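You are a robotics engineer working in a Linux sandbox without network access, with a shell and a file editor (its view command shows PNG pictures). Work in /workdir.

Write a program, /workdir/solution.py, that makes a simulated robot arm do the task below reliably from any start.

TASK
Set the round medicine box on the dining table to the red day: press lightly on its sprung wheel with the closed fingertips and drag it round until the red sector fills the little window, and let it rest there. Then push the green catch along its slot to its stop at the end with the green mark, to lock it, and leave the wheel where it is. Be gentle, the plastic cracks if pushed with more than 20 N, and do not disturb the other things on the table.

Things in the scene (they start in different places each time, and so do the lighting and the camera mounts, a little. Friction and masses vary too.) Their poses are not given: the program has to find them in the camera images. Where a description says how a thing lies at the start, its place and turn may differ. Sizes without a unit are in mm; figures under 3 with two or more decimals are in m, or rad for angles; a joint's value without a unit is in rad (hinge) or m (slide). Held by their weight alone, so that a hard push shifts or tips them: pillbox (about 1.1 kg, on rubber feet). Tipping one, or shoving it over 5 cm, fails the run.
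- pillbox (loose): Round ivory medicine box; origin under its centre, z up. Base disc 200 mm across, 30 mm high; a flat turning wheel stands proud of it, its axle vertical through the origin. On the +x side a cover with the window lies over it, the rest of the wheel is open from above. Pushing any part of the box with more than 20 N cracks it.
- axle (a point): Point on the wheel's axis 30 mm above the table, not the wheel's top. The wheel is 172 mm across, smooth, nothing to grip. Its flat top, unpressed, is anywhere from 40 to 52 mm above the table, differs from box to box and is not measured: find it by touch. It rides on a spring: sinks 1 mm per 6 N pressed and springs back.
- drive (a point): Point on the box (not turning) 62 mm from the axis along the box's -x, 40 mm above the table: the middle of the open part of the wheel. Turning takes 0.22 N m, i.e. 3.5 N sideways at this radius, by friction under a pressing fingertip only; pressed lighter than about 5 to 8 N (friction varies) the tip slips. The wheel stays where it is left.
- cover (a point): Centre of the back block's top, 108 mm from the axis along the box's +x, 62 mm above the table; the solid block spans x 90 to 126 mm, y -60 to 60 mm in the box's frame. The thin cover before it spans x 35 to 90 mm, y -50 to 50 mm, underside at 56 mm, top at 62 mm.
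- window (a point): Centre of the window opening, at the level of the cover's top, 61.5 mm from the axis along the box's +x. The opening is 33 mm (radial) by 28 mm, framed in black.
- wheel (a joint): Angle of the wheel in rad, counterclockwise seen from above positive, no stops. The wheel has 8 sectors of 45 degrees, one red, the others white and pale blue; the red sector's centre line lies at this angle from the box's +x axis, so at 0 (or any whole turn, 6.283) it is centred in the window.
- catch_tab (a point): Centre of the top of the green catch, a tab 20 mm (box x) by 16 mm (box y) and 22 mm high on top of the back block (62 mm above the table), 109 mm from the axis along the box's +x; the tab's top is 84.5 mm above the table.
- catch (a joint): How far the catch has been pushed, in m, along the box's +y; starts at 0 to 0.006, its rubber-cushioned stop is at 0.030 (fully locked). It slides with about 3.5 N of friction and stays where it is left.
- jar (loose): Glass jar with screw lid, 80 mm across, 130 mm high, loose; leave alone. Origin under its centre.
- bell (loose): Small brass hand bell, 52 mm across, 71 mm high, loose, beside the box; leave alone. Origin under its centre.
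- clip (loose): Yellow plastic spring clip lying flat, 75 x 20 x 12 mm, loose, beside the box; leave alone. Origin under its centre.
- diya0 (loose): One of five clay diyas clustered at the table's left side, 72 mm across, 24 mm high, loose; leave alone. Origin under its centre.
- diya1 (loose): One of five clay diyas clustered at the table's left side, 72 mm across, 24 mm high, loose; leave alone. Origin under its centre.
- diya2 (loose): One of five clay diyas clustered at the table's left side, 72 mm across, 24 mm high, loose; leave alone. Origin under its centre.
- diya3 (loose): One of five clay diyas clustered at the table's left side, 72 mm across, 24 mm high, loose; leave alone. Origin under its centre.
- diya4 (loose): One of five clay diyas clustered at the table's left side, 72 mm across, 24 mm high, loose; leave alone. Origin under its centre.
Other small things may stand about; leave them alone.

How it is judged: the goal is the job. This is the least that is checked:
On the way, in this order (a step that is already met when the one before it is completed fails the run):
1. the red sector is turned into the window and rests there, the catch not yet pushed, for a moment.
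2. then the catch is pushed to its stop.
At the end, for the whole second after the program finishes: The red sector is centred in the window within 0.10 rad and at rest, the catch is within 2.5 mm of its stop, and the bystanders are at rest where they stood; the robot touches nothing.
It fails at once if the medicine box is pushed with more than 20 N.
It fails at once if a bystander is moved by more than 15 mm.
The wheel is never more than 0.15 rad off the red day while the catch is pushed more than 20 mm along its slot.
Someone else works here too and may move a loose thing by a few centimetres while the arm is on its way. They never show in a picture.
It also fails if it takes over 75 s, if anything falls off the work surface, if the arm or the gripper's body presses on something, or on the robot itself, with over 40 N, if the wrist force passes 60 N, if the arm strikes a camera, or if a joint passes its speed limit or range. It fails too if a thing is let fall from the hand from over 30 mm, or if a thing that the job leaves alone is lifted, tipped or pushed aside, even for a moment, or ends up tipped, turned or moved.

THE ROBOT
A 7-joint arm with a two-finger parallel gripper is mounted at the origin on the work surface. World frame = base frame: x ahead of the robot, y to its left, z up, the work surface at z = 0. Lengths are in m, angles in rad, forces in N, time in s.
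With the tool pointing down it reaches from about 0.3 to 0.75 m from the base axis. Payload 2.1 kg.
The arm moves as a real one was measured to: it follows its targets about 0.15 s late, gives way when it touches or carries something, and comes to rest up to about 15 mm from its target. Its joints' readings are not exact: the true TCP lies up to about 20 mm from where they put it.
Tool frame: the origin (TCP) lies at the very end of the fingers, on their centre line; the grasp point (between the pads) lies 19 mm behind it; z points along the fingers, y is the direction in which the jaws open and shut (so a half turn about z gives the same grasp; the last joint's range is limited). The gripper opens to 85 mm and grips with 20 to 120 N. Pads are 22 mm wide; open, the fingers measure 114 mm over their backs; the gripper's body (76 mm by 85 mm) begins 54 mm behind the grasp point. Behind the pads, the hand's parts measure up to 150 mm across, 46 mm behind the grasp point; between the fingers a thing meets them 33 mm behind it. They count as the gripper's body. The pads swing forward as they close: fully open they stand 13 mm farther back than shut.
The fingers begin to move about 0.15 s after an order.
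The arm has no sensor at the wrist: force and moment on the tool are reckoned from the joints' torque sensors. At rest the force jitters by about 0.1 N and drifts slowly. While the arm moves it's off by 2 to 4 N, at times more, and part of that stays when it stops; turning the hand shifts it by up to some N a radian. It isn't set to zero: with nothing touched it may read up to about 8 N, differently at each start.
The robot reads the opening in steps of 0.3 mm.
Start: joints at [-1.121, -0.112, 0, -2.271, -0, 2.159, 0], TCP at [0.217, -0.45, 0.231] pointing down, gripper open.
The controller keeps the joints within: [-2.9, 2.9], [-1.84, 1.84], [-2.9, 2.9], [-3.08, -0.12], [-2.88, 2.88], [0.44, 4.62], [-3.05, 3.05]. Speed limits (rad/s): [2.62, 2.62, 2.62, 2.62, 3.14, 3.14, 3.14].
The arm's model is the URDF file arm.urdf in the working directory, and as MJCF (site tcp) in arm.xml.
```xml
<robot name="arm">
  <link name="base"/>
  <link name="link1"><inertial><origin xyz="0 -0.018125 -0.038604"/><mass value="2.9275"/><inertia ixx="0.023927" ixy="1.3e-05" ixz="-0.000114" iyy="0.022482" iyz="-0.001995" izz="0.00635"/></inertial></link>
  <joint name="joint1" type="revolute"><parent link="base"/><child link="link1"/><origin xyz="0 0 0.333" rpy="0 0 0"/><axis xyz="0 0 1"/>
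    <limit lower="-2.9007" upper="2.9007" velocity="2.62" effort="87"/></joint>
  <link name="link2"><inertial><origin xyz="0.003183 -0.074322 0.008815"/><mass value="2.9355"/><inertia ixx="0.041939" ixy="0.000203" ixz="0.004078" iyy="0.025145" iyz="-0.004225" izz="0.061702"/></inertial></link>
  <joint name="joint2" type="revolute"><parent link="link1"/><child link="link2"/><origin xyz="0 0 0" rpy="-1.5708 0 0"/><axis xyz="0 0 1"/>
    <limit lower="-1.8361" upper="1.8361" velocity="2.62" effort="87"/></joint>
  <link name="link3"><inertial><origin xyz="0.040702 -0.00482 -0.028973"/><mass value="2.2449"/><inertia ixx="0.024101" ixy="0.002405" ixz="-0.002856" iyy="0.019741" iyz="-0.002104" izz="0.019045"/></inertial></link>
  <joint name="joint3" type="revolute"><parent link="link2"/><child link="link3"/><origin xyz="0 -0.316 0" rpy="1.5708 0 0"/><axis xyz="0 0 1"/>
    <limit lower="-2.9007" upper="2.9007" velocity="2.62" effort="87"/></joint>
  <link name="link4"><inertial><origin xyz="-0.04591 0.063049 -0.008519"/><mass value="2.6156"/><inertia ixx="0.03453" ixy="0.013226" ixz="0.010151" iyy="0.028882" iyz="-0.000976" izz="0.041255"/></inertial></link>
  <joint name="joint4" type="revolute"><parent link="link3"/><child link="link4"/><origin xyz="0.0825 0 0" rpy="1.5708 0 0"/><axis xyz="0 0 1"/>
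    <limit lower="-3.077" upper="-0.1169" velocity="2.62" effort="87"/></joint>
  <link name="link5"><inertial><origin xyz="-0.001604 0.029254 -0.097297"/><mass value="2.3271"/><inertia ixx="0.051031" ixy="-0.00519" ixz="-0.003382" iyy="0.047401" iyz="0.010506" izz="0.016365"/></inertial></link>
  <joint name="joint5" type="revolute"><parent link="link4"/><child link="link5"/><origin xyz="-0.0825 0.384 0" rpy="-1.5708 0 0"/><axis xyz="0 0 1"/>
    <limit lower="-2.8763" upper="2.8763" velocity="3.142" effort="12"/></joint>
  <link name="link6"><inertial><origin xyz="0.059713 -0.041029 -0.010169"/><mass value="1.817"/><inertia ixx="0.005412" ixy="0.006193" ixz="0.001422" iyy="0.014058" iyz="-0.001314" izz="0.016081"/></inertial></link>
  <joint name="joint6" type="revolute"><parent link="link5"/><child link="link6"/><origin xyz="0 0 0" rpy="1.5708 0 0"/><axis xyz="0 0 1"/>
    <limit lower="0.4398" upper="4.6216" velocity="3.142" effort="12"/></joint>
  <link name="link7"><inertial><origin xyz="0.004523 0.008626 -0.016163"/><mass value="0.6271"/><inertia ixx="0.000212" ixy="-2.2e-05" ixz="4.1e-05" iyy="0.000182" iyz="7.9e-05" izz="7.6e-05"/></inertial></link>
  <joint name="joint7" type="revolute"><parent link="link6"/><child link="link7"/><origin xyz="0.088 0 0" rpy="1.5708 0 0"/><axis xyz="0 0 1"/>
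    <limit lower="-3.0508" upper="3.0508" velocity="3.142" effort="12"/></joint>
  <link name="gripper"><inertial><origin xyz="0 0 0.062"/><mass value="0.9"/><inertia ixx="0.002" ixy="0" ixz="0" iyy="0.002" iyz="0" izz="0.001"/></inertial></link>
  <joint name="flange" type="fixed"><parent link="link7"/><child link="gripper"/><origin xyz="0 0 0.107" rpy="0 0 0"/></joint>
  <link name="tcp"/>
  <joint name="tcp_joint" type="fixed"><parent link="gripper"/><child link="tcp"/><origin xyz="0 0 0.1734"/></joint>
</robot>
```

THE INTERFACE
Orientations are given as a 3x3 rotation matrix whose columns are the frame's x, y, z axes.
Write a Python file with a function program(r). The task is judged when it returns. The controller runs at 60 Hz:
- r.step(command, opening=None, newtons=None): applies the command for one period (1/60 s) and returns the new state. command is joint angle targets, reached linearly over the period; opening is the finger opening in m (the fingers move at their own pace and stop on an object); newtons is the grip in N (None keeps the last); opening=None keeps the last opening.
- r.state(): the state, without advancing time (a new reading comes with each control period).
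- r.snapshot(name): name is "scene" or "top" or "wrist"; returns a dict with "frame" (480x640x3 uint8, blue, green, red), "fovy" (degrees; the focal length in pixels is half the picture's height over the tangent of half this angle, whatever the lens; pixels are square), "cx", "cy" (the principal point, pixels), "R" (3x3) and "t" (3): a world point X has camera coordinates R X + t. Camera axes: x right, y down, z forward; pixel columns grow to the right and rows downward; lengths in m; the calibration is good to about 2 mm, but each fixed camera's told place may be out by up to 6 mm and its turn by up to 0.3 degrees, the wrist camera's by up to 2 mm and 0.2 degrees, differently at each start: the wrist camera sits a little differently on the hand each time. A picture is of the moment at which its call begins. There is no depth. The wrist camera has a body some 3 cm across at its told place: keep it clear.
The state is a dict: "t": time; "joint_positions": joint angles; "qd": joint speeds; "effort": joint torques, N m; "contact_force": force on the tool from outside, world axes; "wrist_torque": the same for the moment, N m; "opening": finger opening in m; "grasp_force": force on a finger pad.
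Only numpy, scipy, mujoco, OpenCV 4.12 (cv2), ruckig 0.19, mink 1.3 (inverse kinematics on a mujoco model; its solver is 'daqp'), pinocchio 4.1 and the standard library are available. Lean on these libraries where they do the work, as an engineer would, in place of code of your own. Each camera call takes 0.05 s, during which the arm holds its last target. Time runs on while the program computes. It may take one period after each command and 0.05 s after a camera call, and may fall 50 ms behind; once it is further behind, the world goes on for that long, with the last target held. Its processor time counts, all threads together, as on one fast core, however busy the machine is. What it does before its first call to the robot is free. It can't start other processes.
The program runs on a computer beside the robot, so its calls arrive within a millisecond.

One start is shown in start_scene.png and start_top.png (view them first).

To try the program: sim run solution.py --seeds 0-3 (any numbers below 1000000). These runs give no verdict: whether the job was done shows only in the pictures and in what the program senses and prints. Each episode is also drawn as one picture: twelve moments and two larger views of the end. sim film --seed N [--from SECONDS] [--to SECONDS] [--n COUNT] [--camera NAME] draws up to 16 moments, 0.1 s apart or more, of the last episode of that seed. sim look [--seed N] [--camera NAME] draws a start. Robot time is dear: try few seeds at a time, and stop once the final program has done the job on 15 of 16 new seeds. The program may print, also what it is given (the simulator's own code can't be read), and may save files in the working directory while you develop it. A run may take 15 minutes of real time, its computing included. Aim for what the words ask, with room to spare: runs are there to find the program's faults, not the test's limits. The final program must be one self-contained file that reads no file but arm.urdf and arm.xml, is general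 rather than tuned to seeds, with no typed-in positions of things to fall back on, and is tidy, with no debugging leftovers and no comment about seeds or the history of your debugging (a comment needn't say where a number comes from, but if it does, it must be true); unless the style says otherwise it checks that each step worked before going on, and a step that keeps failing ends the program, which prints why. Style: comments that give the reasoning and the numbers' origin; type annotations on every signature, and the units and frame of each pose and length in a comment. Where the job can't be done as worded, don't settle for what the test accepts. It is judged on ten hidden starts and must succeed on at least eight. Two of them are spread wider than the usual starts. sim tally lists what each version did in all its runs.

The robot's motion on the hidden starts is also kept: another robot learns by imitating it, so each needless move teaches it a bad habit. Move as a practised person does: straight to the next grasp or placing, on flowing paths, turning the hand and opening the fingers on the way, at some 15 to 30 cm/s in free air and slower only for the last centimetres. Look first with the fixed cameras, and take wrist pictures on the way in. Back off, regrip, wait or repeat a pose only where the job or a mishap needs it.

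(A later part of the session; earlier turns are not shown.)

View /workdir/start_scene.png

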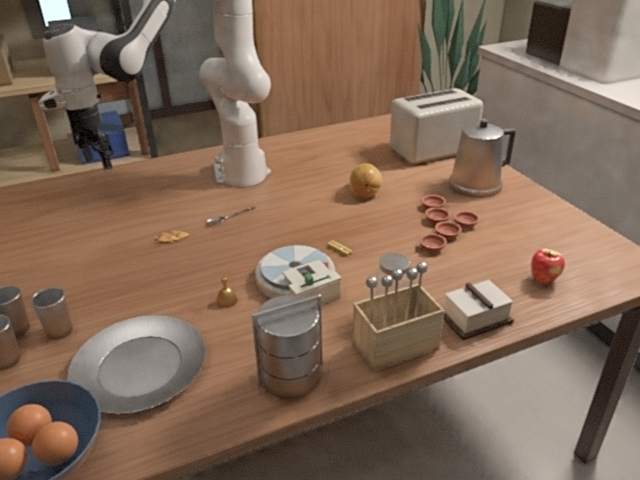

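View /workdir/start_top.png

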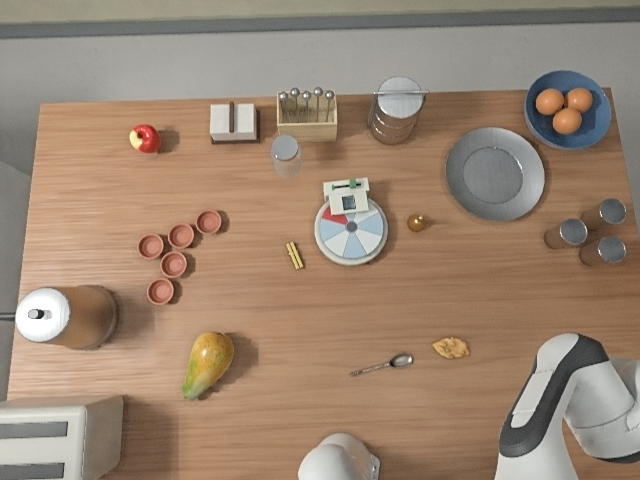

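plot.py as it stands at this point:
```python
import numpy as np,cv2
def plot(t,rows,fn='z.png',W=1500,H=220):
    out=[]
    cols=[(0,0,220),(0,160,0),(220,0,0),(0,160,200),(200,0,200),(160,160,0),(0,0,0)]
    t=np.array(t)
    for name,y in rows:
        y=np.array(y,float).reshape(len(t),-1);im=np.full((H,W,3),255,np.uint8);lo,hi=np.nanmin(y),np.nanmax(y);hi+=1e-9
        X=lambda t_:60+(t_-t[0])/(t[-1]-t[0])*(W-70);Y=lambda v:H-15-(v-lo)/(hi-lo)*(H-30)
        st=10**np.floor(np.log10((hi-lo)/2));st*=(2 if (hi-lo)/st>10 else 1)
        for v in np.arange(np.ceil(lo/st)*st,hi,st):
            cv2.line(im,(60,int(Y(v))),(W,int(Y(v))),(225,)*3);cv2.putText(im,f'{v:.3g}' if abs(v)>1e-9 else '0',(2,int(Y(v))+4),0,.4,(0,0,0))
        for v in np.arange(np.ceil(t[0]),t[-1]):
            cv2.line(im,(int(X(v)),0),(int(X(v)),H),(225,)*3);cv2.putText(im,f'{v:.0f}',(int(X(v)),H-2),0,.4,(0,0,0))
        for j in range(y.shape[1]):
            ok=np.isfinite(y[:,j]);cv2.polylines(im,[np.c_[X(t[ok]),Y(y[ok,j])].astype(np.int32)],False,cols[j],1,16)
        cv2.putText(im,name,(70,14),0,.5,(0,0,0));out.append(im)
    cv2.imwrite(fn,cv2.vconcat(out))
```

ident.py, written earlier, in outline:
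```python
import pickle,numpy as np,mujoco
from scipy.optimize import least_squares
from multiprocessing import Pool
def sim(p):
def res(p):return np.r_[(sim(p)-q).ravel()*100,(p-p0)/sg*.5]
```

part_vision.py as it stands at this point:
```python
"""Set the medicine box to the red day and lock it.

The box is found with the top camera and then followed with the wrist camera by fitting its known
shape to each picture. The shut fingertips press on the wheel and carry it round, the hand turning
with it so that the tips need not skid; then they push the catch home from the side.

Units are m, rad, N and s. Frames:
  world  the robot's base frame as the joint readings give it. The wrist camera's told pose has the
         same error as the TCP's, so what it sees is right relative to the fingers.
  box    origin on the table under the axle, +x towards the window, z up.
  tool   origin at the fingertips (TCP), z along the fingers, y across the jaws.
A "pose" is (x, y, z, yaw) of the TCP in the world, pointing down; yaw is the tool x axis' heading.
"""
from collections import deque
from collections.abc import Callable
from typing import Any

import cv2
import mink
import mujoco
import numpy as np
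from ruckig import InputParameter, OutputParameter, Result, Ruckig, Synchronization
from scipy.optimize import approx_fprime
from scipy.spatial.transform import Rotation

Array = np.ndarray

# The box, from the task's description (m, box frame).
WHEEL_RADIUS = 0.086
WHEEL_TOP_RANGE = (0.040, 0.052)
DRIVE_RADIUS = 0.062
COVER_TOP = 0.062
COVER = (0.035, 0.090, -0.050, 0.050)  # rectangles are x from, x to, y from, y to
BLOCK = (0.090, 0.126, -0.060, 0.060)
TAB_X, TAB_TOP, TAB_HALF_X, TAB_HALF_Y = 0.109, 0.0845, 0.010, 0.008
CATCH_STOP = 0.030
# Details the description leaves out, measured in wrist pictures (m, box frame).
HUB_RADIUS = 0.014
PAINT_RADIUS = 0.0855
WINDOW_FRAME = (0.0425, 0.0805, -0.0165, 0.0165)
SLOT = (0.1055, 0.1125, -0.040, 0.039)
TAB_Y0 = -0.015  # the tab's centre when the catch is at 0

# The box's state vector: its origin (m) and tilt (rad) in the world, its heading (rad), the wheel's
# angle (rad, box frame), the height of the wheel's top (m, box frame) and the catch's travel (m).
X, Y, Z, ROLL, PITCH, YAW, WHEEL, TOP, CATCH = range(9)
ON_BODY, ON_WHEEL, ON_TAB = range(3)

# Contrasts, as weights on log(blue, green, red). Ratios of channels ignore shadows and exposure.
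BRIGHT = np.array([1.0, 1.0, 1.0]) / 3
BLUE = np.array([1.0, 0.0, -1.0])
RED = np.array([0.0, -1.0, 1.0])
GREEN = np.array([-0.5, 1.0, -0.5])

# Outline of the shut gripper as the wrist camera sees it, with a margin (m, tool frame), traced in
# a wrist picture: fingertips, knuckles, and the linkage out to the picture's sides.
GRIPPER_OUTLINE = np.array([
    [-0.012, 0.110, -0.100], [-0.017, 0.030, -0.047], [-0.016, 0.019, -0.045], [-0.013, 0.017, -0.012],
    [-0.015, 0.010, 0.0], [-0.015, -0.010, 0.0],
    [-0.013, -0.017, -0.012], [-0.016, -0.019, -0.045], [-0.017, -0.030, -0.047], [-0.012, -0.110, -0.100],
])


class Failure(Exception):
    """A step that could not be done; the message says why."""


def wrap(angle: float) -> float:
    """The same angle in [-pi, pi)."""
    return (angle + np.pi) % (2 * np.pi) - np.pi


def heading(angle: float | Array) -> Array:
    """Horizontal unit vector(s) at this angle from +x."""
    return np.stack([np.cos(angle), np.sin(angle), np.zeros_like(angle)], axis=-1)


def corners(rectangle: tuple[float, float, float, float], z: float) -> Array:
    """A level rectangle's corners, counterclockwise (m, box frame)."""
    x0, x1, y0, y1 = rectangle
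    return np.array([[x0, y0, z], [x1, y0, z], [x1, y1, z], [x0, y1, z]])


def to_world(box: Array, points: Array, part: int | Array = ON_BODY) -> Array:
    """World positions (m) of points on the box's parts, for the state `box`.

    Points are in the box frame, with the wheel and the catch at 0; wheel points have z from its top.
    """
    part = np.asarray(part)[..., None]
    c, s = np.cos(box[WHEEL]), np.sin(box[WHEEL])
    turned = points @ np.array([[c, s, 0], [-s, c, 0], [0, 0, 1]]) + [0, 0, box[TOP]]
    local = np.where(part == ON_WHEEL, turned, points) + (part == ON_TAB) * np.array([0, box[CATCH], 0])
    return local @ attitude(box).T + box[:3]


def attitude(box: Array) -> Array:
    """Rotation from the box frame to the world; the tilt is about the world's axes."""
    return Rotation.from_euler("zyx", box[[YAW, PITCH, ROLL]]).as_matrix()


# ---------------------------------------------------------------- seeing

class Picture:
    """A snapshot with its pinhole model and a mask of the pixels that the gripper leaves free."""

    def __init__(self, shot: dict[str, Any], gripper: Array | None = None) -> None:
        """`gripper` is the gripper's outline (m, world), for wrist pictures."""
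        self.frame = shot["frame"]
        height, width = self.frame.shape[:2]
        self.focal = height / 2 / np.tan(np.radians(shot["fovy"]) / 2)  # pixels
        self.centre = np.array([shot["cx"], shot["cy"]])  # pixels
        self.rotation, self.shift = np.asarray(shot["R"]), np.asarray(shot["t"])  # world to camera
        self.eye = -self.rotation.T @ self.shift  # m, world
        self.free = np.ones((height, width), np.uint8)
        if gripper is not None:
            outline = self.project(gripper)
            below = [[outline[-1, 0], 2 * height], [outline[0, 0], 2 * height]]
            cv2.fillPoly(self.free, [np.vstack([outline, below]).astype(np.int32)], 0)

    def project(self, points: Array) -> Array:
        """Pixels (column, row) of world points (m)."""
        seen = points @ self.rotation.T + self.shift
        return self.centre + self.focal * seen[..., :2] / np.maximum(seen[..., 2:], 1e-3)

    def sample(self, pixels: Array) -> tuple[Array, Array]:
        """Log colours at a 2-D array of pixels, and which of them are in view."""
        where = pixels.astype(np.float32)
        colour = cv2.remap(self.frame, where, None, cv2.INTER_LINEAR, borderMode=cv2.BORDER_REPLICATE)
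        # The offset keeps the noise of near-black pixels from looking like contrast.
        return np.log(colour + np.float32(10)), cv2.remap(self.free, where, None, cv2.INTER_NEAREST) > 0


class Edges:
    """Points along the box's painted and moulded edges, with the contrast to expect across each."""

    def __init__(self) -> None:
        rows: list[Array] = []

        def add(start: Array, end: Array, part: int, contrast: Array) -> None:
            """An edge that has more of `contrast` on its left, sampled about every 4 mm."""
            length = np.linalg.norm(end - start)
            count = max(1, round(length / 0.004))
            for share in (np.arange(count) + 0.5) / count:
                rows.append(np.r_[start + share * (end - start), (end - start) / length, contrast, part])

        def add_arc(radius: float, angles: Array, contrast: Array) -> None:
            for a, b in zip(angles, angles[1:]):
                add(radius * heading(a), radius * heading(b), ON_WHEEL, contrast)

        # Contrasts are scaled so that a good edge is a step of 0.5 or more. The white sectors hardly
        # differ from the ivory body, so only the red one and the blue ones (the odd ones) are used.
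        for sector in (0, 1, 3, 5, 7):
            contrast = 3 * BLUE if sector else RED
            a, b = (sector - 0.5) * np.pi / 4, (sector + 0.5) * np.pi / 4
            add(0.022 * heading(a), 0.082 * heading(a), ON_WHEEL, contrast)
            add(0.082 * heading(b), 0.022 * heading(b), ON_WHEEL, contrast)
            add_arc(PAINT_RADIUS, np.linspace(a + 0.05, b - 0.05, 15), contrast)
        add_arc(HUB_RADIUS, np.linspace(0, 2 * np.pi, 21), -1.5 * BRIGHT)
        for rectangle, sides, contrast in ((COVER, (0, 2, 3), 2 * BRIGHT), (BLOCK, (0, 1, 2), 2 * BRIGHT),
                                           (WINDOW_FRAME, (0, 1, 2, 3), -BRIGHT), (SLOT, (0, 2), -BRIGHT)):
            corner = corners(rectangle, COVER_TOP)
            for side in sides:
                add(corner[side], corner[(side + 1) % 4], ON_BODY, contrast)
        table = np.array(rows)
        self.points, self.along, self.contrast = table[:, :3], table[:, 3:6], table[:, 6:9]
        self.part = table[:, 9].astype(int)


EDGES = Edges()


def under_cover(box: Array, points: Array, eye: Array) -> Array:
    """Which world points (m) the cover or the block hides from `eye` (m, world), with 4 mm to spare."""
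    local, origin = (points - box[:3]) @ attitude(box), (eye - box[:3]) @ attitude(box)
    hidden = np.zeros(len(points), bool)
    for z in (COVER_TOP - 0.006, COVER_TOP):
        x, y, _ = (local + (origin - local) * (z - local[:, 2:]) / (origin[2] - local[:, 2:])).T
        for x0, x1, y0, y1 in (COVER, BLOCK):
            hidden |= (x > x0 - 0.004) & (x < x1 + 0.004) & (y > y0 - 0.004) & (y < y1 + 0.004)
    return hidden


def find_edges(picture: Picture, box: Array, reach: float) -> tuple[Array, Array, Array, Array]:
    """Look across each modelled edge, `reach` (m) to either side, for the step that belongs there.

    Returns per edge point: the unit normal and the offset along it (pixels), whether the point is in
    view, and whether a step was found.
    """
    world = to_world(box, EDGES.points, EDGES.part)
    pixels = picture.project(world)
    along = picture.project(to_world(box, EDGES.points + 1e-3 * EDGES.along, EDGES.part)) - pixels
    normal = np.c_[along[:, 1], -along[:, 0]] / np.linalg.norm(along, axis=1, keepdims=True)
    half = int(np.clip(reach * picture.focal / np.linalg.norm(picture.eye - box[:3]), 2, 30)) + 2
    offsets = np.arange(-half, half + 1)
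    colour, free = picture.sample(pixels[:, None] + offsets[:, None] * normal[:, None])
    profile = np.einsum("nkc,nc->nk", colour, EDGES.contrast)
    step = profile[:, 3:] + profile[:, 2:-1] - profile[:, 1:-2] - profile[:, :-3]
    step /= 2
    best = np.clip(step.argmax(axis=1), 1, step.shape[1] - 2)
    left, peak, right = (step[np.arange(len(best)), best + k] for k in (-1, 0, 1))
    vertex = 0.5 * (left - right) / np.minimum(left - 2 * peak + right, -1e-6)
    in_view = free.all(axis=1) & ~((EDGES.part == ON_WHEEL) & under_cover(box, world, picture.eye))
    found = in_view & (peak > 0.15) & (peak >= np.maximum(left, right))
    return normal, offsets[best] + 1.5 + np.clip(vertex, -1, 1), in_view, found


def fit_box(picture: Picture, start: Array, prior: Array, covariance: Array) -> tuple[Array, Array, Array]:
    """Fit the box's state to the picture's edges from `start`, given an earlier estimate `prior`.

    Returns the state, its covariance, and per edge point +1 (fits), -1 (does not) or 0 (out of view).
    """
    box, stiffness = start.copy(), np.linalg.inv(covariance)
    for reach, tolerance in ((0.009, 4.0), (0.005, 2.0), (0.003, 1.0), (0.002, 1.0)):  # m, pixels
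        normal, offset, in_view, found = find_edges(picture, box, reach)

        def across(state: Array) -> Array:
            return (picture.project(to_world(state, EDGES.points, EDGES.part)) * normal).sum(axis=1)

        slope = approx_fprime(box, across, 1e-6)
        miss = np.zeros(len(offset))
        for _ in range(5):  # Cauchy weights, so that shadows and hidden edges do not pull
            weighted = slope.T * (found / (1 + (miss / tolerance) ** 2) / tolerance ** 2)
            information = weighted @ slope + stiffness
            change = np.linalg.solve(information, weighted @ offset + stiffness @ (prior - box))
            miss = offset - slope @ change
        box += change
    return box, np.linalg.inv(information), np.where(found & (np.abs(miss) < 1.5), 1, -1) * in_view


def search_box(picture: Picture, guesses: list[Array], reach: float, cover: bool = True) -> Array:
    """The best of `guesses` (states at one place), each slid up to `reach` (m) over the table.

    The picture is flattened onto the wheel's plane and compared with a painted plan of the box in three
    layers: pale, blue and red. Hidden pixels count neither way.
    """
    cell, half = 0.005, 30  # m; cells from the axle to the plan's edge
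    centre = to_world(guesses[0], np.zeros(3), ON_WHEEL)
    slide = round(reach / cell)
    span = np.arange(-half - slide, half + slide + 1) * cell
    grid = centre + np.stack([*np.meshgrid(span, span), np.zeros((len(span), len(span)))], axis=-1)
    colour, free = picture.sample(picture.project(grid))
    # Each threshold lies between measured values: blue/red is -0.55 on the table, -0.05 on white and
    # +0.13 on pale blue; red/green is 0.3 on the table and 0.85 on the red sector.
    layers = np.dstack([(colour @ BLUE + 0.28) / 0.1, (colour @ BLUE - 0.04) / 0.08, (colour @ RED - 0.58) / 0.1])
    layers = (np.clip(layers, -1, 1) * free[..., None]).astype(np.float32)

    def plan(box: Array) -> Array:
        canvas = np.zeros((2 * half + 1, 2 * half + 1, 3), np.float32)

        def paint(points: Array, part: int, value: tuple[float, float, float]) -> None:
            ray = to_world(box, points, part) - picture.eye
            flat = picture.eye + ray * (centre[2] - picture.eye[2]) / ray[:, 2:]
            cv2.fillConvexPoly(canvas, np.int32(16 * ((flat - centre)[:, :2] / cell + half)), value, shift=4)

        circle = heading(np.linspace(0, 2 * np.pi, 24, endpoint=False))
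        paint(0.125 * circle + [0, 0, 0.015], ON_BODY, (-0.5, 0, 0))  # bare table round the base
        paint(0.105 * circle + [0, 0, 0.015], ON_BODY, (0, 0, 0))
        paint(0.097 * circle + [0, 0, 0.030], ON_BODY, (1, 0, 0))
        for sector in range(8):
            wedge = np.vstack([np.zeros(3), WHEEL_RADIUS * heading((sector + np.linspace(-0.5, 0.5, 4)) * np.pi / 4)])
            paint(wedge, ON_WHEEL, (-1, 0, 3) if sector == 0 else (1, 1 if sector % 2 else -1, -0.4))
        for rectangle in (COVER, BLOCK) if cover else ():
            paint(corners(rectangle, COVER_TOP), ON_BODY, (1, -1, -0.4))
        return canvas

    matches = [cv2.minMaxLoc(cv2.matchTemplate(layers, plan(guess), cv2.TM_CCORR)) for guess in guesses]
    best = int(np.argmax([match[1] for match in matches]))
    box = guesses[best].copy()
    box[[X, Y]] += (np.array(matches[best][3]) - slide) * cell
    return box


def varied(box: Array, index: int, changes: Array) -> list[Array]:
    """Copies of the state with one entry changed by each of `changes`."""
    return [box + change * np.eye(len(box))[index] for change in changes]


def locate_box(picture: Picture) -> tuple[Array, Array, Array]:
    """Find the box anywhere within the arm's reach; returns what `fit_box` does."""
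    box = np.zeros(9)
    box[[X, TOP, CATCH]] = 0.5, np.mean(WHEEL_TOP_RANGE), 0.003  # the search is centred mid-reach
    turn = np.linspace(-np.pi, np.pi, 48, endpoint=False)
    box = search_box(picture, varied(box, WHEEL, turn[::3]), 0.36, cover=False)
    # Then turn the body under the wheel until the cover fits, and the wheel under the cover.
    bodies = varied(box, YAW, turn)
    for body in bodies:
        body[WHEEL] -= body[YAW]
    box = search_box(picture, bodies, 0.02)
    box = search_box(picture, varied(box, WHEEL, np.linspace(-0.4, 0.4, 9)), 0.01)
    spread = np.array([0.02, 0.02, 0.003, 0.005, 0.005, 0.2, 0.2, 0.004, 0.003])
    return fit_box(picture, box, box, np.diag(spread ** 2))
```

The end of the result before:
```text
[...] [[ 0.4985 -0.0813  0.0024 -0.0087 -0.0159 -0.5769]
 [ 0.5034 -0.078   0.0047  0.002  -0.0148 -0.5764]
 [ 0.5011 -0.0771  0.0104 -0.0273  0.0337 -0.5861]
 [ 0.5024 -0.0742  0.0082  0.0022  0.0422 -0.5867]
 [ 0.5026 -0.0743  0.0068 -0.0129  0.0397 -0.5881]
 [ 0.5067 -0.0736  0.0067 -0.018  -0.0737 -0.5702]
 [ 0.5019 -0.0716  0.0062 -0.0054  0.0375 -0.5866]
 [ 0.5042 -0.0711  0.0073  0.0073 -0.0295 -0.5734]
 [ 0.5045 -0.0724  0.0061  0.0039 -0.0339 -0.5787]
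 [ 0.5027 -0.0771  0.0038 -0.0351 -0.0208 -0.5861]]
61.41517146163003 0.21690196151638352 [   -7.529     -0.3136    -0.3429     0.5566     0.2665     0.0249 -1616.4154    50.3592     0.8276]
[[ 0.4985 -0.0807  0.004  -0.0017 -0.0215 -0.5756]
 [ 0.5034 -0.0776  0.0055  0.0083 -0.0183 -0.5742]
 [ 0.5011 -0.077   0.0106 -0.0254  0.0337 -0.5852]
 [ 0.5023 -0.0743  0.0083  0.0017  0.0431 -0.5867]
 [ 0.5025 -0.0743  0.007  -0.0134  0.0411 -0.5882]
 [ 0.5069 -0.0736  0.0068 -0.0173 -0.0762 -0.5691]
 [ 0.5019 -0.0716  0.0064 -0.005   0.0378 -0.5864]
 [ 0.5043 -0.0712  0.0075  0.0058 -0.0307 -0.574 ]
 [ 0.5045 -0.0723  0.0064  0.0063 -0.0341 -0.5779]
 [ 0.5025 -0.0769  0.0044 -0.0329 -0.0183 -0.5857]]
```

```bash
cd /workdir; python - <<'E'
s=open('part_vision.py').read()
def rep(a,b):
    global s
    assert s.count(a)==1,a
    s=s.replace(a,b)
rep("HUB_RADIUS = 0.014\nPAINT_RADIUS = 0.0855","HUB_RADIUS = 0.014\nPAINT_RADIUS = 0.085")
rep("TAB_X, TAB_TOP, TAB_HALF_X, TAB_HALF_Y = 0.109, 0.0845, 0.010, 0.008","TAB_X, TAB_TOP, TAB_HALF_X, TAB_HALF_Y = 0.109, 0.0845, 0.010, 0.008")
rep("SLOT = (0.1055, 0.1125, -0.040, 0.039)","SLOT = (0.1052, 0.1130, -0.040, 0.040)")
rep("(0.0425, 0.0805, -0.0165, 0.0165)","(0.0423, 0.0810, -0.0168, 0.0168)")
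rep("""# angle (rad, box frame), the height of the wheel's top (m, box frame) and the catch's travel (m).
X, Y, Z, ROLL, PITCH, YAW, WHEEL, TOP, CATCH = range(9)
ON_BODY, ON_WHEEL, ON_TAB = range(3)""","""# angle (rad, box frame) and the height of the wheel's top (m, box frame).
X, Y, Z, ROLL, PITCH, YAW, WHEEL, TOP = range(8)
ON_BODY, ON_WHEEL = range(2)""")
rep("with the wheel and the catch at 0; wheel points have z from its top.","with the wheel at angle 0; wheel points have z from its top.")
rep("""    local = np.where(part == ON_WHEEL, turned, points) + (part == ON_TAB) * np.array([0, box[CATCH], 0])
    return local @ attitude(box).T + box[:3]""","""    return np.where(part == ON_WHEEL, turned, points) @ attitude(box).T + box[:3]""")
rep("""    box = np.zeros(9)
    box[[X, TOP, CATCH]] = 0.5, np.mean(WHEEL_TOP_RANGE), 0.003""","""    box = np.zeros(8)
    box[[X, TOP]] = 0.5, np.mean(WHEEL_TOP_RANGE)""")
rep("0.2, 0.2, 0.004, 0.003])","0.2, 0.2, 0.004])")
rep("[-0.012, 0.110, -0.100]","[-0.005, 0.110, -0.100]");rep("[-0.012, -0.110, -0.100]","[-0.005, -0.110, -0.100]")
rep("every 4 mm","every 3 mm");rep("length / 0.004","length / 0.003")
rep("b - 0.05, 15)","b - 0.05, 20)")
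rep("((0.009, 4.0), (0.005, 2.0), (0.003, 1.0), (0.002, 1.0))","((0.009, 6.0), (0.006, 3.0), (0.003, 1.5), (0.002, 1.0))")
rep("np.abs(miss) < 1.5","np.abs(miss) < 2")
open('solution.py','w').write(s+'''

def read_catch(picture: Picture, box: Array) -> float | None:
    """The catch's travel (m) from a wrist picture taken on its -y side, or None if it does not show.

    Scans along +y in the plane of the tab's front face for the place where the green first ends.
    """
    ys = np.arange(-0.016, 0.030, 0.0002)
    zs = np.linspace(COVER_TOP + 0.004, TAB_TOP - 0.006, 7)
    y, z = np.meshgrid(ys, zs)
    colour, free = picture.sample(picture.project(to_world(box, np.dstack([0 * y + TAB_X - TAB_HALF_X, y, z]))))
    ends = []
    for green, in_view in zip(colour @ GREEN > 0.2, free):  # the tab reads about 0.45, ivory 0.02
        falls = np.flatnonzero(green[:-1] & ~green[1:] & in_view[:-1] & in_view[1:])
        ends += [ys[k] for k in falls if green[max(0, k - 15):k].all()][:1]
    return float(np.median(ends)) - TAB_HALF_Y - TAB_Y0 if len(ends) >= 3 else None


# ---------------------------------------------------------------- moving

PERIOD = 1 / 60
SNAPSHOT_TIME = 0.05
TIP_HALF_Y = 0.013  # m; half the shut fingers' width across their backs, from a wrist picture

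# The arm behaves as a joint spring plus a Cartesian spring at the flange, with joint friction and a
# pure delay. These figures were fitted to a logged move in free air (residual about 1 mrad).
DELAY = 0.075
JOINT_STIFFNESS = np.diag([41.0, 31.0, 51.0, 26.0, 36.0, 26.0, 10.0])  # N m/rad
JOINT_DAMPING = np.diag([4.7, 6.4, 5.4, 5.0, 3.0, 1.8, 0.9])  # N m s/rad
JOINT_FRICTION = np.array([0.87, 1.09, 0.81, 0.90, 0.90, 0.91, 0.44])  # N m
FLANGE_STIFFNESS = np.diag([695.0] * 3 + [11.6] * 3)  # N/m, N m/rad
FLANGE_DAMPING = np.diag([30.0] * 3 + [1.6] * 3)  # N s/m, N m s/rad

ALL_AXES = np.eye(3)
NO_AXES = np.zeros((3, 3))
NO_FORCE = np.zeros(3)
UP = np.array([0.0, 0.0, 1.0])


class Ramp:
    """A jerk-limited reference that can be given a new target at any time."""

    def __init__(self, start: Array, speed: list[float], acceleration: list[float], by_speed: bool = False) -> None:
        """With `by_speed` the targets are speeds instead of positions."""
        self.planner = Ruckig(len(start), PERIOD)
        self.input, self.output = InputParameter(len(start)), OutputParameter(len(start))
        self.input.current_position = list(start)
        self.input.max_velocity, self.input.max_acceleration = speed, acceleration
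        self.input.max_jerk = [8 * a for a in acceleration]  # full acceleration builds up in 1/8 s
        self.input.synchronization = Synchronization.Phase  # straight lines
        self.by_speed, self.arrived = by_speed, False
        if by_speed:
            self.input.control_interface = ControlInterface.Velocity

    @property
    def motion(self) -> Array:
        """Rows: position, speed, acceleration."""
        return np.array([self.input.current_position, self.input.current_velocity, self.input.current_acceleration])

    def advance(self, target: Array | list[float], periods: int) -> Array:
        """Move on by `periods` control periods and return the new motion."""
        if self.by_speed:
            self.input.target_velocity = list(target)
        else:
            self.input.target_position = list(target)
        for _ in range(periods):
            self.arrived = self.planner.update(self.input, self.output) == Result.Finished
            self.output.pass_to_input(self.input)
        return self.motion


class Arm:
    """Follows tool-down references, and pushes with a chosen force, by inverting the arm's springs."""

    def __init__(self, robot: Any) -> None:
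        self.robot = robot
        self.model = mujoco.MjModel.from_xml_path("arm.xml")
        self.planned, self.measured = mink.Configuration(self.model), mink.Configuration(self.model)
        self.tool_task = mink.FrameTask("tcp", "site", position_cost=1.0, orientation_cost=1.0)
        # Joints 3 and 5 stay at rest: the arm keeps to a vertical plane and fewer joints stick and slip.
        self.plane_task = mink.PostureTask(self.model, cost=np.array([0, 0, 0.3, 0, 0.3, 0, 0]))
        self.plane_task.set_target(np.zeros(7))
        self.limits = [mink.ConfigurationLimit(self.model)]
        self.forces: deque[Array] = deque(maxlen=15)  # the last quarter second (N, world)
        self.read(robot.state())
        self.planned.update(self.state["joint_positions"])
        self.history = deque([(self.time, self.position)], maxlen=12)  # times and reference positions
        self.trim = np.zeros(3)  # m, world; takes up what the model leaves of the tracking error
        self.restart(np.r_[self.position, np.arctan2(self.axes[1, 0], self.axes[0, 0])])

    def read(self, state: dict[str, Any]) -> None:
        """Take in a new state: time (s), TCP position (m) and tool axes in the world, force."""
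        self.state, self.time = state, state["t"]
        self.measured.update(state["joint_positions"])
        tool = self.measured.get_transform_frame_to_world("tcp", "site")
        self.position, self.axes = tool.translation(), tool.rotation().as_matrix()
        self.forces.append(np.asarray(state["contact_force"]))

    def force(self, samples: int = 3) -> Array:
        """Mean of the latest force readings (N, world), still with the sensor's offset."""
        return np.mean(list(self.forces)[-samples:], axis=0)

    def restart(self, pose: Array) -> None:
        """Start the free-air references afresh, at rest at `pose`."""
        self.level = Ramp(pose[[0, 1, 3]], [0.25, 0.25, 1.6], [0.6, 0.6, 4.0])  # x, y, yaw
        self.height = Ramp(pose[2:3], [0.3], [1.0], by_speed=True)
        self.pose = pose

    @property
    def periods(self) -> int:
        """How many periods the next command has to cover; more than one after a snapshot."""
        return 1 + min(round((self.time - self.history[-1][0]) / PERIOD), 5)

    @property
    def lag(self) -> Array:
        """From the TCP to where it should be by now, given the arm's delay (m, world)."""
        times, positions = zip(*self.history)
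        return np.array([np.interp(self.time - DELAY, times, p) for p in np.transpose(positions)]) - self.position

    def jacobian(self, point: Array) -> Array:
        """6x7 Jacobian (world axes) of a point (m, world) on the hand, in the planned configuration."""
        rows = np.zeros((6, 7))
        mujoco.mj_jac(self.model, self.planned.data, rows[:3], rows[3:], point, self.model.body("gripper").id)
        return rows

    def drive(self, motion: Array, push: Array = NO_FORCE, servo: Array = ALL_AXES, hold: bool = False) -> None:
        """Command one period of `motion` (rows: pose, its speed, its acceleration).

        `push` is the force to exert (N, world). `servo` projects onto the directions in which position
        errors are trimmed out; those in contact must be left out. `hold` says a snapshot follows: the
        command then stands for 0.05 s, so it is aimed at the middle of that time to keep the motion even.
        """
        self.pose = motion[0]
        self.trim = np.clip(self.trim + 3.0 * PERIOD * servo @ self.lag, -0.02, 0.02)  # 3/s: slow against the delay
        aim = motion[0] + motion[1] * hold * SNAPSHOT_TIME / 2
        down = mink.SO3.from_z_radians(aim[3]) @ mink.SO3.from_x_radians(np.pi)
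        self.tool_task.set_target(mink.SE3.from_rotation_and_translation(down, aim[:3] + self.trim))
        for _ in range(2):
            step = mink.solve_ik(self.planned, [self.tool_task, self.plane_task], 1.0, "daqp", 1e-5, limits=self.limits)
            self.planned.integrate_inplace(step, 1.0)

        data = self.planned.data
        tip, flange = self.jacobian(data.site("tcp").xpos), self.jacobian(data.body("gripper").xpos)
        moving = [0, 1, 3, 4, 5, 6]
        rates = np.zeros((2, 7))  # joint speeds and accelerations
        rates[:, moving] = np.linalg.solve(tip[:, moving], np.insert(motion[1:], [3, 3], 0, axis=1).T).T
        mujoco.mj_crb(self.model, data)
        inertial = np.zeros(7)
        mujoco.mj_mulM(self.model, data, inertial, rates[1])
        torque = (inertial + (JOINT_DAMPING + flange.T @ FLANGE_DAMPING @ flange) @ rates[0]
                  + JOINT_FRICTION * np.tanh(rates[0] / 0.015) + tip[:3].T @ push)
        command = self.planned.q + np.linalg.solve(JOINT_STIFFNESS + flange.T @ FLANGE_STIFFNESS @ flange, torque)
        self.read(self.robot.step(command, 0.0, 60.0))
        self.history.append((self.time, motion[0, :3]))

    def travel(self, goal: Array, climb: float, push: Array = NO_FORCE, servo: Array = ALL_AXES,
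               hold: bool = False) -> None:
        """One period towards the x, y and yaw of the pose `goal`, rising at `climb` (m/s)."""
        level = self.level.advance(goal[[0, 1, 3]], self.periods)
        height = self.height.advance([climb], self.periods)
        self.drive(np.c_[level[:, :2], height, level[:, 2]], push, servo, hold)

    def climb_to(self, z: float) -> float:
        """The climb rate (m/s) that eases the reference onto the height `z` (m, world)."""
        here, speed, _ = self.height.motion[:, 0]
        return float(np.clip(5.0 * (z - here - 0.08 * speed), -0.18, 0.2))

    def wrist_picture(self) -> Picture:
        """Take a wrist picture, with the gripper masked."""
        picture = Picture(self.robot.snapshot("wrist"), GRIPPER_OUTLINE @ self.axes.T + self.position)
        self.read(self.robot.state())
        return picture


# ---------------------------------------------------------------- keeping track of the box

# How far the state may drift between two pictures (1 sigma; m or rad, in the state's order). Even a box
# at rest seems to move a little, because the arm's reading error changes with its configuration.
MAY_BE_MOVED = np.array([0.020, 0.020, 0.004, 0.004, 0.004, 0.100, 0.002, 0.0002])
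WHEEL_TURNING = np.array([0.002, 0.002, 0.001, 0.002, 0.002, 0.002, 0.060, 0.0002])
AT_REST = np.array([0.002, 0.002, 0.001, 0.004, 0.004, 0.010, 0.010, 0.0002])


def is_good(agreement: Array, least: int) -> bool:
    """Whether a fit rests on at least `least` edge points and on three quarters of those in view."""
    return (agreement > 0).sum() >= max(least, 0.75 * (agreement != 0).sum())


class Tracker:
    """The running estimate of the box's state (see X ... TOP) and of the catch's travel (m)."""

    def __init__(self, arm: Arm) -> None:
        self.arm = arm
        self.catch: float | None = None
        self.looked = self.seen = self.cover_seen = -np.inf  # s: last wrist picture, good fit, fit with the cover
        for camera in ("top", "scene", "top"):
            self.box, self.covariance, agreement = locate_box(Picture(arm.robot.snapshot(camera)))
            if is_good(agreement, 150):
                break
        else:
            raise Failure("the fixed cameras do not show the medicine box")
        self.loosen(np.array([0.01, 0.01, 0.012, 0.015, 0.015, 0.03, 0.01, 0.002]))  # the arm's reading error
        arm.read(arm.robot.state())

    def loosen(self, drift: Array) -> None:
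        """Allow for a change of the state by about `drift`."""
        self.covariance = self.covariance + np.diag(drift ** 2)

    def is_due(self, interval: float) -> bool:
        """Whether `interval` (s) has passed since the last wrist picture."""
        return self.arm.time - self.looked >= interval

    def look(self, drift: Array, search: bool = False) -> bool:
        """Update from a wrist picture and say whether that worked. `search` allows for a moved box."""
        picture = self.arm.wrist_picture()
        self.looked = self.arm.time
        covariance = self.covariance + np.diag(drift ** 2)
        fit = fit_box(picture, self.box, self.box, covariance)
        least = 30
        if search and not is_good(fit[2], 100):
            guess = search_box(picture, varied(self.box, YAW, np.linspace(-0.4, 0.4, 9)), 0.08)
            other = fit_box(picture, guess, self.box, covariance)
            if other[2].sum() > fit[2].sum() + 10:
                fit, least = other, 60  # a jump needs more evidence
        if not is_good(fit[2], least):
            return False
        self.box, self.covariance, agreement = fit
        self.seen = self.looked
        if all((agreement[EDGES.part == part] > 0).sum() >= 60 for part in (ON_BODY, ON_WHEEL)):
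            self.cover_seen = self.looked
            self.catch = read_catch(picture, self.box)
        return True

    @property
    def wheel_error(self) -> float:
        """How far the red sector is from the window's centre (rad)."""
        return wrap(self.box[WHEEL])


# ---------------------------------------------------------------- the job

PRESS = 12.0  # N; 4 N above the worst slip limit, and about 7 N short of cracking with the drag added
WHEEL_DRAG = 3.5  # N at DRIVE_RADIUS
WHEEL_TOLERANCE = 0.05  # rad; half of what the task allows
CATCH_TOLERANCE = 0.0012  # m; half of what the task allows
MAX_SWING = 1.75  # rad to either side of the box's -x; the fingers then clear the cover by about 10 mm
TOUCH_SPEED = 0.025  # m/s; meets the 6 N/mm wheel with only a few newtons
TRANSIT_HEIGHT = TAB_TOP + 0.025  # m, box frame; clears all of the box
PUSH_HEIGHT = COVER_TOP + 0.009  # m, box frame; clear of the block, well below the tab's top
ATTEMPTS = 3


def fly(arm: Arm, tracker: Tracker, goal: Callable[[], Array], clearance: Callable[[float], float],
        confirmed: Callable[[], bool], within: float) -> None:
    """Fly to the pose `goal()`, which wrist pictures keep correcting, and come down on it from above.

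    The tip keeps `clearance(distance)` (m) above the goal while it is `distance` (m) to the side, and does
    not come down before `confirmed()`. Returns on the move, `within` (m) above the goal.
    """
    deadline = arm.time + 8.0
    while arm.time < deadline:
        pose = goal()
        distance = np.linalg.norm(pose[:2] - arm.pose[:2])
        off = max(distance, np.linalg.norm(pose[:2] - arm.position[:2]) - 0.003)
        if off < 0.003 and confirmed() and arm.pose[2] - pose[2] < within and abs(pose[3] - arm.pose[3]) < 0.03:
            return
        look = distance < 0.2 and tracker.is_due(0.3)
        climb = arm.climb_to(pose[2] + clearance(distance if confirmed() else max(distance, 0.05)))
        # After a touch, rise past the cover before moving sideways.
        is_low = arm.pose[2] < tracker.box[Z] + COVER_TOP and distance > 0.015
        arm.travel(arm.pose if is_low else pose, climb, hold=look)
        if look:
            tracker.look(MAY_BE_MOVED, search=True)
    raise Failure("the wrist camera lost the box" if not confirmed() else "the arm did not reach the box")


def reach_wheel(arm: Arm, tracker: Tracker) -> None:
    """Bring the fingertips just above the wheel, where the stroke is to begin."""
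    # The stroke takes the shorter way round and is centred on the open side of the wheel.
    swing = tracker.wheel_error / 2
    # Keep joint 7 (joint 1 minus the yaw) within 2.75 rad throughout the stroke.
    base = np.arctan2(tracker.box[Y], tracker.box[X])
    twist = wrap(tracker.box[YAW] - base)
    room = 2.75 - abs(swing)
    offset = base + np.clip(twist, -room, room) - tracker.box[YAW]
    start, ceiling = arm.time, max(arm.pose[2], tracker.box[Z] + 0.2)

    def goal() -> Array:
        box = tracker.box
        spot = to_world(box, -DRIVE_RADIUS * heading(swing) + box[TOP] * UP)
        return np.r_[spot, box[YAW] + offset + swing]

    def clearance(distance: float) -> float:
        # Steep near the goal, so as to pass well above the bell, the cover and the catch.
        return min(min(2.5 * distance, 0.09) + 0.3 * distance, ceiling - goal()[2])

    fly(arm, tracker, goal, clearance, lambda: tracker.seen > start and tracker.seen > arm.time - 1.0, 0.014)


def touch_wheel(arm: Arm) -> float:
    """Sink onto the wheel; returns what the vertical force reads without contact (N)."""
    spot, floor = arm.pose.copy(), arm.pose[2] - 0.032  # 18 mm below where the camera puts the wheel
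    for _ in range(8):  # 3 mm at most: surely still in the air
        arm.travel(spot, -TOUCH_SPEED)
    zero = arm.force(15)[2]
    while arm.force()[2] - zero < 3.0:  # above the reading's wander at this speed
        if arm.pose[2] < floor:
            raise Failure("found no wheel under the fingertips")
        arm.travel(spot, -TOUCH_SPEED, servo=ALL_AXES - np.outer(UP, UP))
    return zero


def drag_wheel(arm: Arm, tracker: Tracker, zero: float) -> None:
    """Press, carry the wheel round to the red day, and ease off. `zero` is from `touch_wheel`."""
    axle = to_world(tracker.box, np.zeros(3), ON_WHEEL)

    def bearing(point: Array) -> float:
        """Angle about the axle (rad), 0 at the middle of the wheel's open part."""
        return wrap(np.arctan2(axle[1] - point[1], axle[0] - point[0]) - facing)

    facing = tracker.box[YAW]
    radius = np.linalg.norm((arm.pose[:3] - axle)[:2])
    z = arm.position[2] - 0.0015  # the wheel sinks this much more as the press builds up
    first = bearing(arm.pose)
    hand = arm.pose[3] - first
    stroke = Ramp(np.array([first]), [1.3], [2.5])  # 8 cm/s at the fingertips
    direction = -np.sign(tracker.wheel_error)
    tracker.box[WHEEL] = tracker.wheel_error
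    previous, extra_press, extra_drag = bearing(arm.position), 0.0, 0.0

    def follow(end: float, press: float, drag: float, hold: bool = False) -> None:
        """One period along the circle towards the bearing `end`, exerting `press` and `drag` (N)."""
        angle, rate, gain = stroke.advance([end], arm.periods)[:, 0]
        inward, forward = heading(facing + angle), -heading(facing + angle + np.pi / 2)
        motion = np.array([np.r_[(axle - radius * inward)[:2], z, hand + angle],
                           np.r_[radius * rate * forward, rate],
                           np.r_[radius * (gain * forward + rate ** 2 * inward), gain]])
        arm.drive(motion, drag * forward - press * UP, NO_AXES, hold)

    for press in np.r_[np.linspace(3.0, PRESS, 15), [PRESS] * 5]:
        follow(first, press, 0.0)

    start = arm.time
    end = np.clip(previous - tracker.box[WHEEL], -MAX_SWING, MAX_SWING)
    while True:
        # The wheel goes round with the fingertips; the pictures show any slip.
        here = bearing(arm.position)
        tracker.box[WHEEL] += here - previous
        previous = here
        pressing = arm.force()[2] - zero
        if pressing > 18.0:
            print(f"eased off the wheel at {pressing:.1f} N")
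            break
        if stroke.arrived and direction * (end - here) < 0.012 or arm.time > start + 6.0:
            break
        extra_press = np.clip(extra_press + 5.0 * PERIOD * (PRESS - pressing), -8.0, 8.0)
        behind = arm.lag @ -heading(facing + here + np.pi / 2)
        extra_drag = np.clip(extra_drag + 1500.0 * PERIOD * behind, -4.0, 4.0)
        look = tracker.is_due(0.45) and abs(end - here) > 0.1
        drag = direction * WHEEL_DRAG * min(1.0, (arm.time - start) / 0.1) + extra_drag
        follow(end, PRESS + extra_press, drag, look)
        if look:
            here = bearing(arm.position)
            tracker.box[WHEEL] += here - previous
            previous = here
            if tracker.look(WHEEL_TURNING):
                end = np.clip(here - tracker.box[WHEEL], -MAX_SWING, MAX_SWING)

    # Take the sideways force off first, so that the tips do not skid as the press goes.
    stop = stroke.motion[0, 0]
    for share in np.linspace(1.0, 0.0, 12):
        follow(stop, (PRESS + extra_press) * min(1.0, 1.5 * share), (direction * WHEEL_DRAG + extra_drag) * share ** 2)
    arm.restart(arm.pose)
    tracker.loosen(WHEEL_TURNING)


def beside_tab(tracker: Tracker, travel: float, gap: float) -> Array:
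    """The pose with the fingers' backs `gap` (m) from the tab's -y face, the catch being at `travel` (m)."""
    y = TAB_Y0 + travel - TAB_HALF_Y - TIP_HALF_Y - gap
    return np.r_[to_world(tracker.box, np.array([TAB_X, y, PUSH_HEIGHT])), tracker.box[YAW]]


def reach_catch(arm: Arm, tracker: Tracker, travel: float) -> bool:
    """Fly over the box to the catch, which is at `travel` (m), checking the window on the way.

    Returns False, from above the box, if the wheel turns out to be off the red day.
    """
    start = arm.time

    def clearance(distance: float) -> float:
        return min(3.0 * distance, TRANSIT_HEIGHT - PUSH_HEIGHT)

    def checked() -> bool:
        return tracker.cover_seen > start

    def wheel_is_off() -> bool:
        return checked() and abs(tracker.wheel_error) > WHEEL_TOLERANCE and travel == 0

    fly(arm, tracker, lambda: beside_tab(tracker, travel, 0.006), clearance, checked, 0.004, wheel_is_off)
    return not wheel_is_off()


def push_catch(arm: Arm, tracker: Tracker) -> None:
    """Push the catch along its slot until it meets its stop, then lift the hand clear."""
    along = attitude(tracker.box)[:, 1]
    across = ALL_AXES - np.outer(along, along)
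    start, zero = arm.time, arm.force(10) @ along
    line = beside_tab(tracker, 0.0, 0.006)
    origin = arm.pose.copy()
    slide = Ramp(np.zeros(1), [0.05], [0.3], by_speed=True)
    # Where the TCP will be along the slot (m) with the catch home; pictures correct it once the tab moves.
    home = beside_tab(tracker, CATCH_STOP, 0.0)[:3] @ along
    while True:
        left = home - arm.position @ along
        resisting = zero - arm.force(5) @ along
        if left < -0.002 or resisting > 7.0 or arm.time > start + 5:
            break
        look = tracker.is_due(0.3) and left > 0.003
        s, speed, gain = slide.advance([np.clip(3.0 * left, 0.012, 0.04)], arm.periods)[:, 0]
        z = arm.height.advance([arm.climb_to(line[2])], arm.periods)[:, 0]
        motion = np.outer([s, speed, gain], np.r_[along, 0])
        motion[0] += origin
        motion[:, 2] = z
        arm.drive(motion, servo=across, hold=look)
        if look:
            here = arm.position @ along
            if tracker.look(AT_REST) and tracker.catch is not None and tracker.catch > 0.008:
                home = here + CATCH_STOP - tracker.catch

    # Back off the tab before rising, so that the fingers do not rub up its side.
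    arm.restart(arm.pose)
    away = np.r_[arm.position - 0.008 * along, arm.pose[3]]
    top = tracker.box[Z] + TRANSIT_HEIGHT
    while arm.pose[2] < top - 0.002:
        is_clear = (arm.pose[:3] - away[:3]) @ along < 0.004
        arm.travel(away, arm.climb_to(top) if is_clear else 0.0, servo=across)
    for _ in range(8):
        arm.travel(away, 0.0, servo=NO_AXES)


def set_wheel(arm: Arm, tracker: Tracker) -> None:
    """Turn the wheel to the red day; ends with the fingers beside the catch."""
    for _ in range(ATTEMPTS):
        reach_wheel(arm, tracker)
        drag_wheel(arm, tracker, touch_wheel(arm))
        if reach_catch(arm, tracker, 0.0):
            return
        print(f"the wheel is {tracker.wheel_error:+.3f} rad off the red day")
    raise Failure("the wheel would not come to rest on the red day")


def lock(arm: Arm, tracker: Tracker) -> None:
    """Push the catch home and check it from above."""
    for attempt in range(ATTEMPTS):
        if attempt:
            reach_catch(arm, tracker, tracker.catch or 0.0)
        push_catch(arm, tracker)
        tracker.catch = None
        tracker.look(MAY_BE_MOVED, search=True)
        if tracker.catch is not None and tracker.catch > CATCH_STOP - CATCH_TOLERANCE:
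            return
        print("the catch was not seen at its stop", tracker.catch)
    raise Failure("the catch would not go to its stop")


def program(r: Any) -> None:
    """Do the job with the robot interface `r`."""
    arm = Arm(r)
    try:
        tracker = Tracker(arm)
        set_wheel(arm, tracker)
        lock(arm, tracker)
    except Failure as reason:
        print(f"stopped: {reason}")
        return
    print(f"locked: wheel {tracker.wheel_error:+.3f} rad from the red day, catch at {1000 * tracker.catch:.1f} mm")
''')
s=open('solution.py').read()
rep("from ruckig import Inp","from ruckig import ControlInterface, Inp")
rep("confirmed: Callable[[], bool], within: float)","confirmed: Callable[[], bool], within: float, abandon: Callable[[], bool] = lambda: False)")
rep("""    while arm.time < deadline:
        pose = goal()""","""    while arm.time < deadline:
        if abandon():
            return
        pose = goal()""")
open('solution.py','w').write(s)
E
cat > tail.py <<'E'

import pickle as _pk, time as _tm
_prog=program; _L={'s':[],'p':[],'ph':[]}
_dr=Arm.drive
def _drive(self,motion,push=NO_FORCE,servo=ALL_AXES,hold=False):
    _dr(self,motion,push,servo,hold);_L['s'].append(dict(self.state,ref=motion.copy(),pos=self.position.copy(),push=push,trim=self.trim.copy(),lag=self.lag,qp=self.planned.q.copy(),axes=self.axes.copy()))
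Arm.drive=_drive
_wp=Arm.wrist_picture
def _w(self):
    self._p=_wp(self);return self._p
Arm.wrist_picture=_w
_lk=Tracker.look
def _look(self,drift,search=False):
    b0=self.box.copy();c0=self.covariance.copy();pos=self.arm.position.copy();ok=_lk(self,drift,search)
    _L['p'].append(dict(t=self.looked,P=vars(self.arm._p),b0=b0,c0=c0,b=self.box.copy(),ok=ok,catch=self.catch,cover=self.cover_seen==self.looked,drift=drift,search=search,pos=pos));return ok
Tracker.look=_look
def _ph(n):
    f=globals()[n]
    def g(arm,*a):
        _L['ph'].append((n,arm.time,a[1:]));return f(arm,*a)
    globals()[n]=g
for _n in ('reach_wheel','touch_wheel','drag_wheel','reach_catch','push_catch'):_ph(_n)
def program(r):
    try:_prog(r)
    finally:
        fn=f'd/run_{_tm.time():.2f}.pk';_pk.dump(_L,open(fn,'wb'));print(fn,[(n,round(t,2)) for n,t,_ in _L['ph']])
E
cat > an.py <<'E'
import sys,glob,pickle
from solution import *
from plot import plot
np.set_printoptions(precision=4,suppress=True,linewidth=170)
def load(k):return pickle.load(open(sorted(glob.glob('d/run_*'))[k],'rb'))
def pic(p):
    P=Picture.__new__(Picture);P.__dict__.update(p['P']);return P
def draw(p):
    P=pic(p);b=p['b'];im=P.frame.copy();n,o,iv,f=find_edges(P,b,.002)
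    for x,a,g in zip(P.project(to_world(b,EDGES.points,EDGES.part)),iv,f&(abs(o)<2)):
        if a:cv2.circle(im,tuple(np.int32(x+.5)),2,(0,255,0) if g else (255,0,255),-1)
    cv2.putText(im,f"{p['t']:.2f} {p['ok']}",(5,30),0,1,(255,255,255),2);return im,iv.sum(),(f&(abs(o)<2)).sum()
if __name__=='__main__':
    L=load(int(sys.argv[1]));S=L['s'];g=lambda k:np.array([s[k] for s in S]);t=g('t');print(L['ph']);o=[]
    print(L['p'][0]['b0'])
    for p in L['p']:
        im,a,b=draw(p);o.append(cv2.resize(im,(384,288),interpolation=cv2.INTER_AREA));print(f"{p['t']:.2f}",int(p['ok']),a,b,p['b'],f"pred {p['b0'][6]:.3f}",p['cover'] and p['catch'] and round(p['catch']*1e3,1))
    o=o[:30];o+=[o[0]*0]*(-len(o)%5);cv2.imwrite('z2.png',cv2.vconcat([cv2.hconcat(o[i:i+5]) for i in range(0,len(o),5)]))
    F=g('contact_force');Ft=np.einsum('nij,ni->nj',g('axes'),F);Ft[:,2]=F[:,2];pos=g('pos')
    plot(t,[('z mm',np.c_[pos[:,2],g('ref')[:,0,2]].clip(0,.13)*1e3),('v',np.gradient(pos,t,axis=0)),('lag mm',g('lag')*1e3),('trim',g('trim')*1e3),('F tool xy, z',Ft),('push',g('push')),('qd',g('qd'))],H=200,W=1700)
E
cat > go.sh <<'E'
cat solution.py tail.py > dbg.py; sim run dbg.py --seeds $1
E
cat > fake.py <<'E'
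# free-air check of the servo against the fitted stand-in
from solution import *
import ident,time
from plot import plot
class Fake:
    def __init__(s):
        s.m=ident.m;s.p=p=np.load('d/arm.npy');s.d=mujoco.MjData(s.m);s.d.qpos[:]=ident.q[0];s.m.dof_damping[:]=ident.Dq0*p[6:13];s.m.dof_frictionloss[:]=p[13:20];s.c=ident.q[0].copy();s.b=deque([s.c]*36)
    def state(s):return dict(t=s.d.time,joint_positions=s.d.qpos.copy(),contact_force=np.zeros(3))
    def step(s,c,*a):
        p=s.p;m=s.m;d=s.d;J=np.zeros((6,7))
        for k in range(8):
            s.b.append(s.c+(c-s.c)*(k+1)/8);e=s.b.popleft()-d.qpos;mujoco.mj_step1(m,d);mujoco.mj_jac(m,d,J[:3],J[3:],d.xpos[-1],m.nbody-1)
            d.qfrc_applied[:]=ident.Kq0*p[1]*e+J.T@(np.r_[[750*p[2]]*3,[15*p[3]]*3]*(J@e)-np.r_[[37*p[4]]*3,[2*p[5]]*3]*(J@d.qvel))+p[20:27];mujoco.mj_step2(m,d)
        s.c=c;return s.state()
r=Fake();a=Arm(r);o=[];t=[];t0=time.process_time()
for k in range(220):
    g=np.array([.45,0,.06,1.]);h=k%18==0 and k>70;dd=np.linalg.norm(g[:2]-a.pose[:2]);a.travel(g,a.climb_to(min(.23,g[2]+min(2.5*dd,.09)+.3*dd)),hold=h)
    o.append(np.r_[a.position,a.lag*1e3,r.d.qvel]);t.append(a.time)
    if h:
        for _ in range(3):r.step(r.c)
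        a.read(r.state())
print((time.process_time()-t0)/220);o=np.array(o);plot(t,[('p',o[:,:3]),('lag',o[:,3:6]),('qd',o[:,6:])])
E
python fake.py
```

View /workdir/z.png

```text
0.0014898095590909085
```

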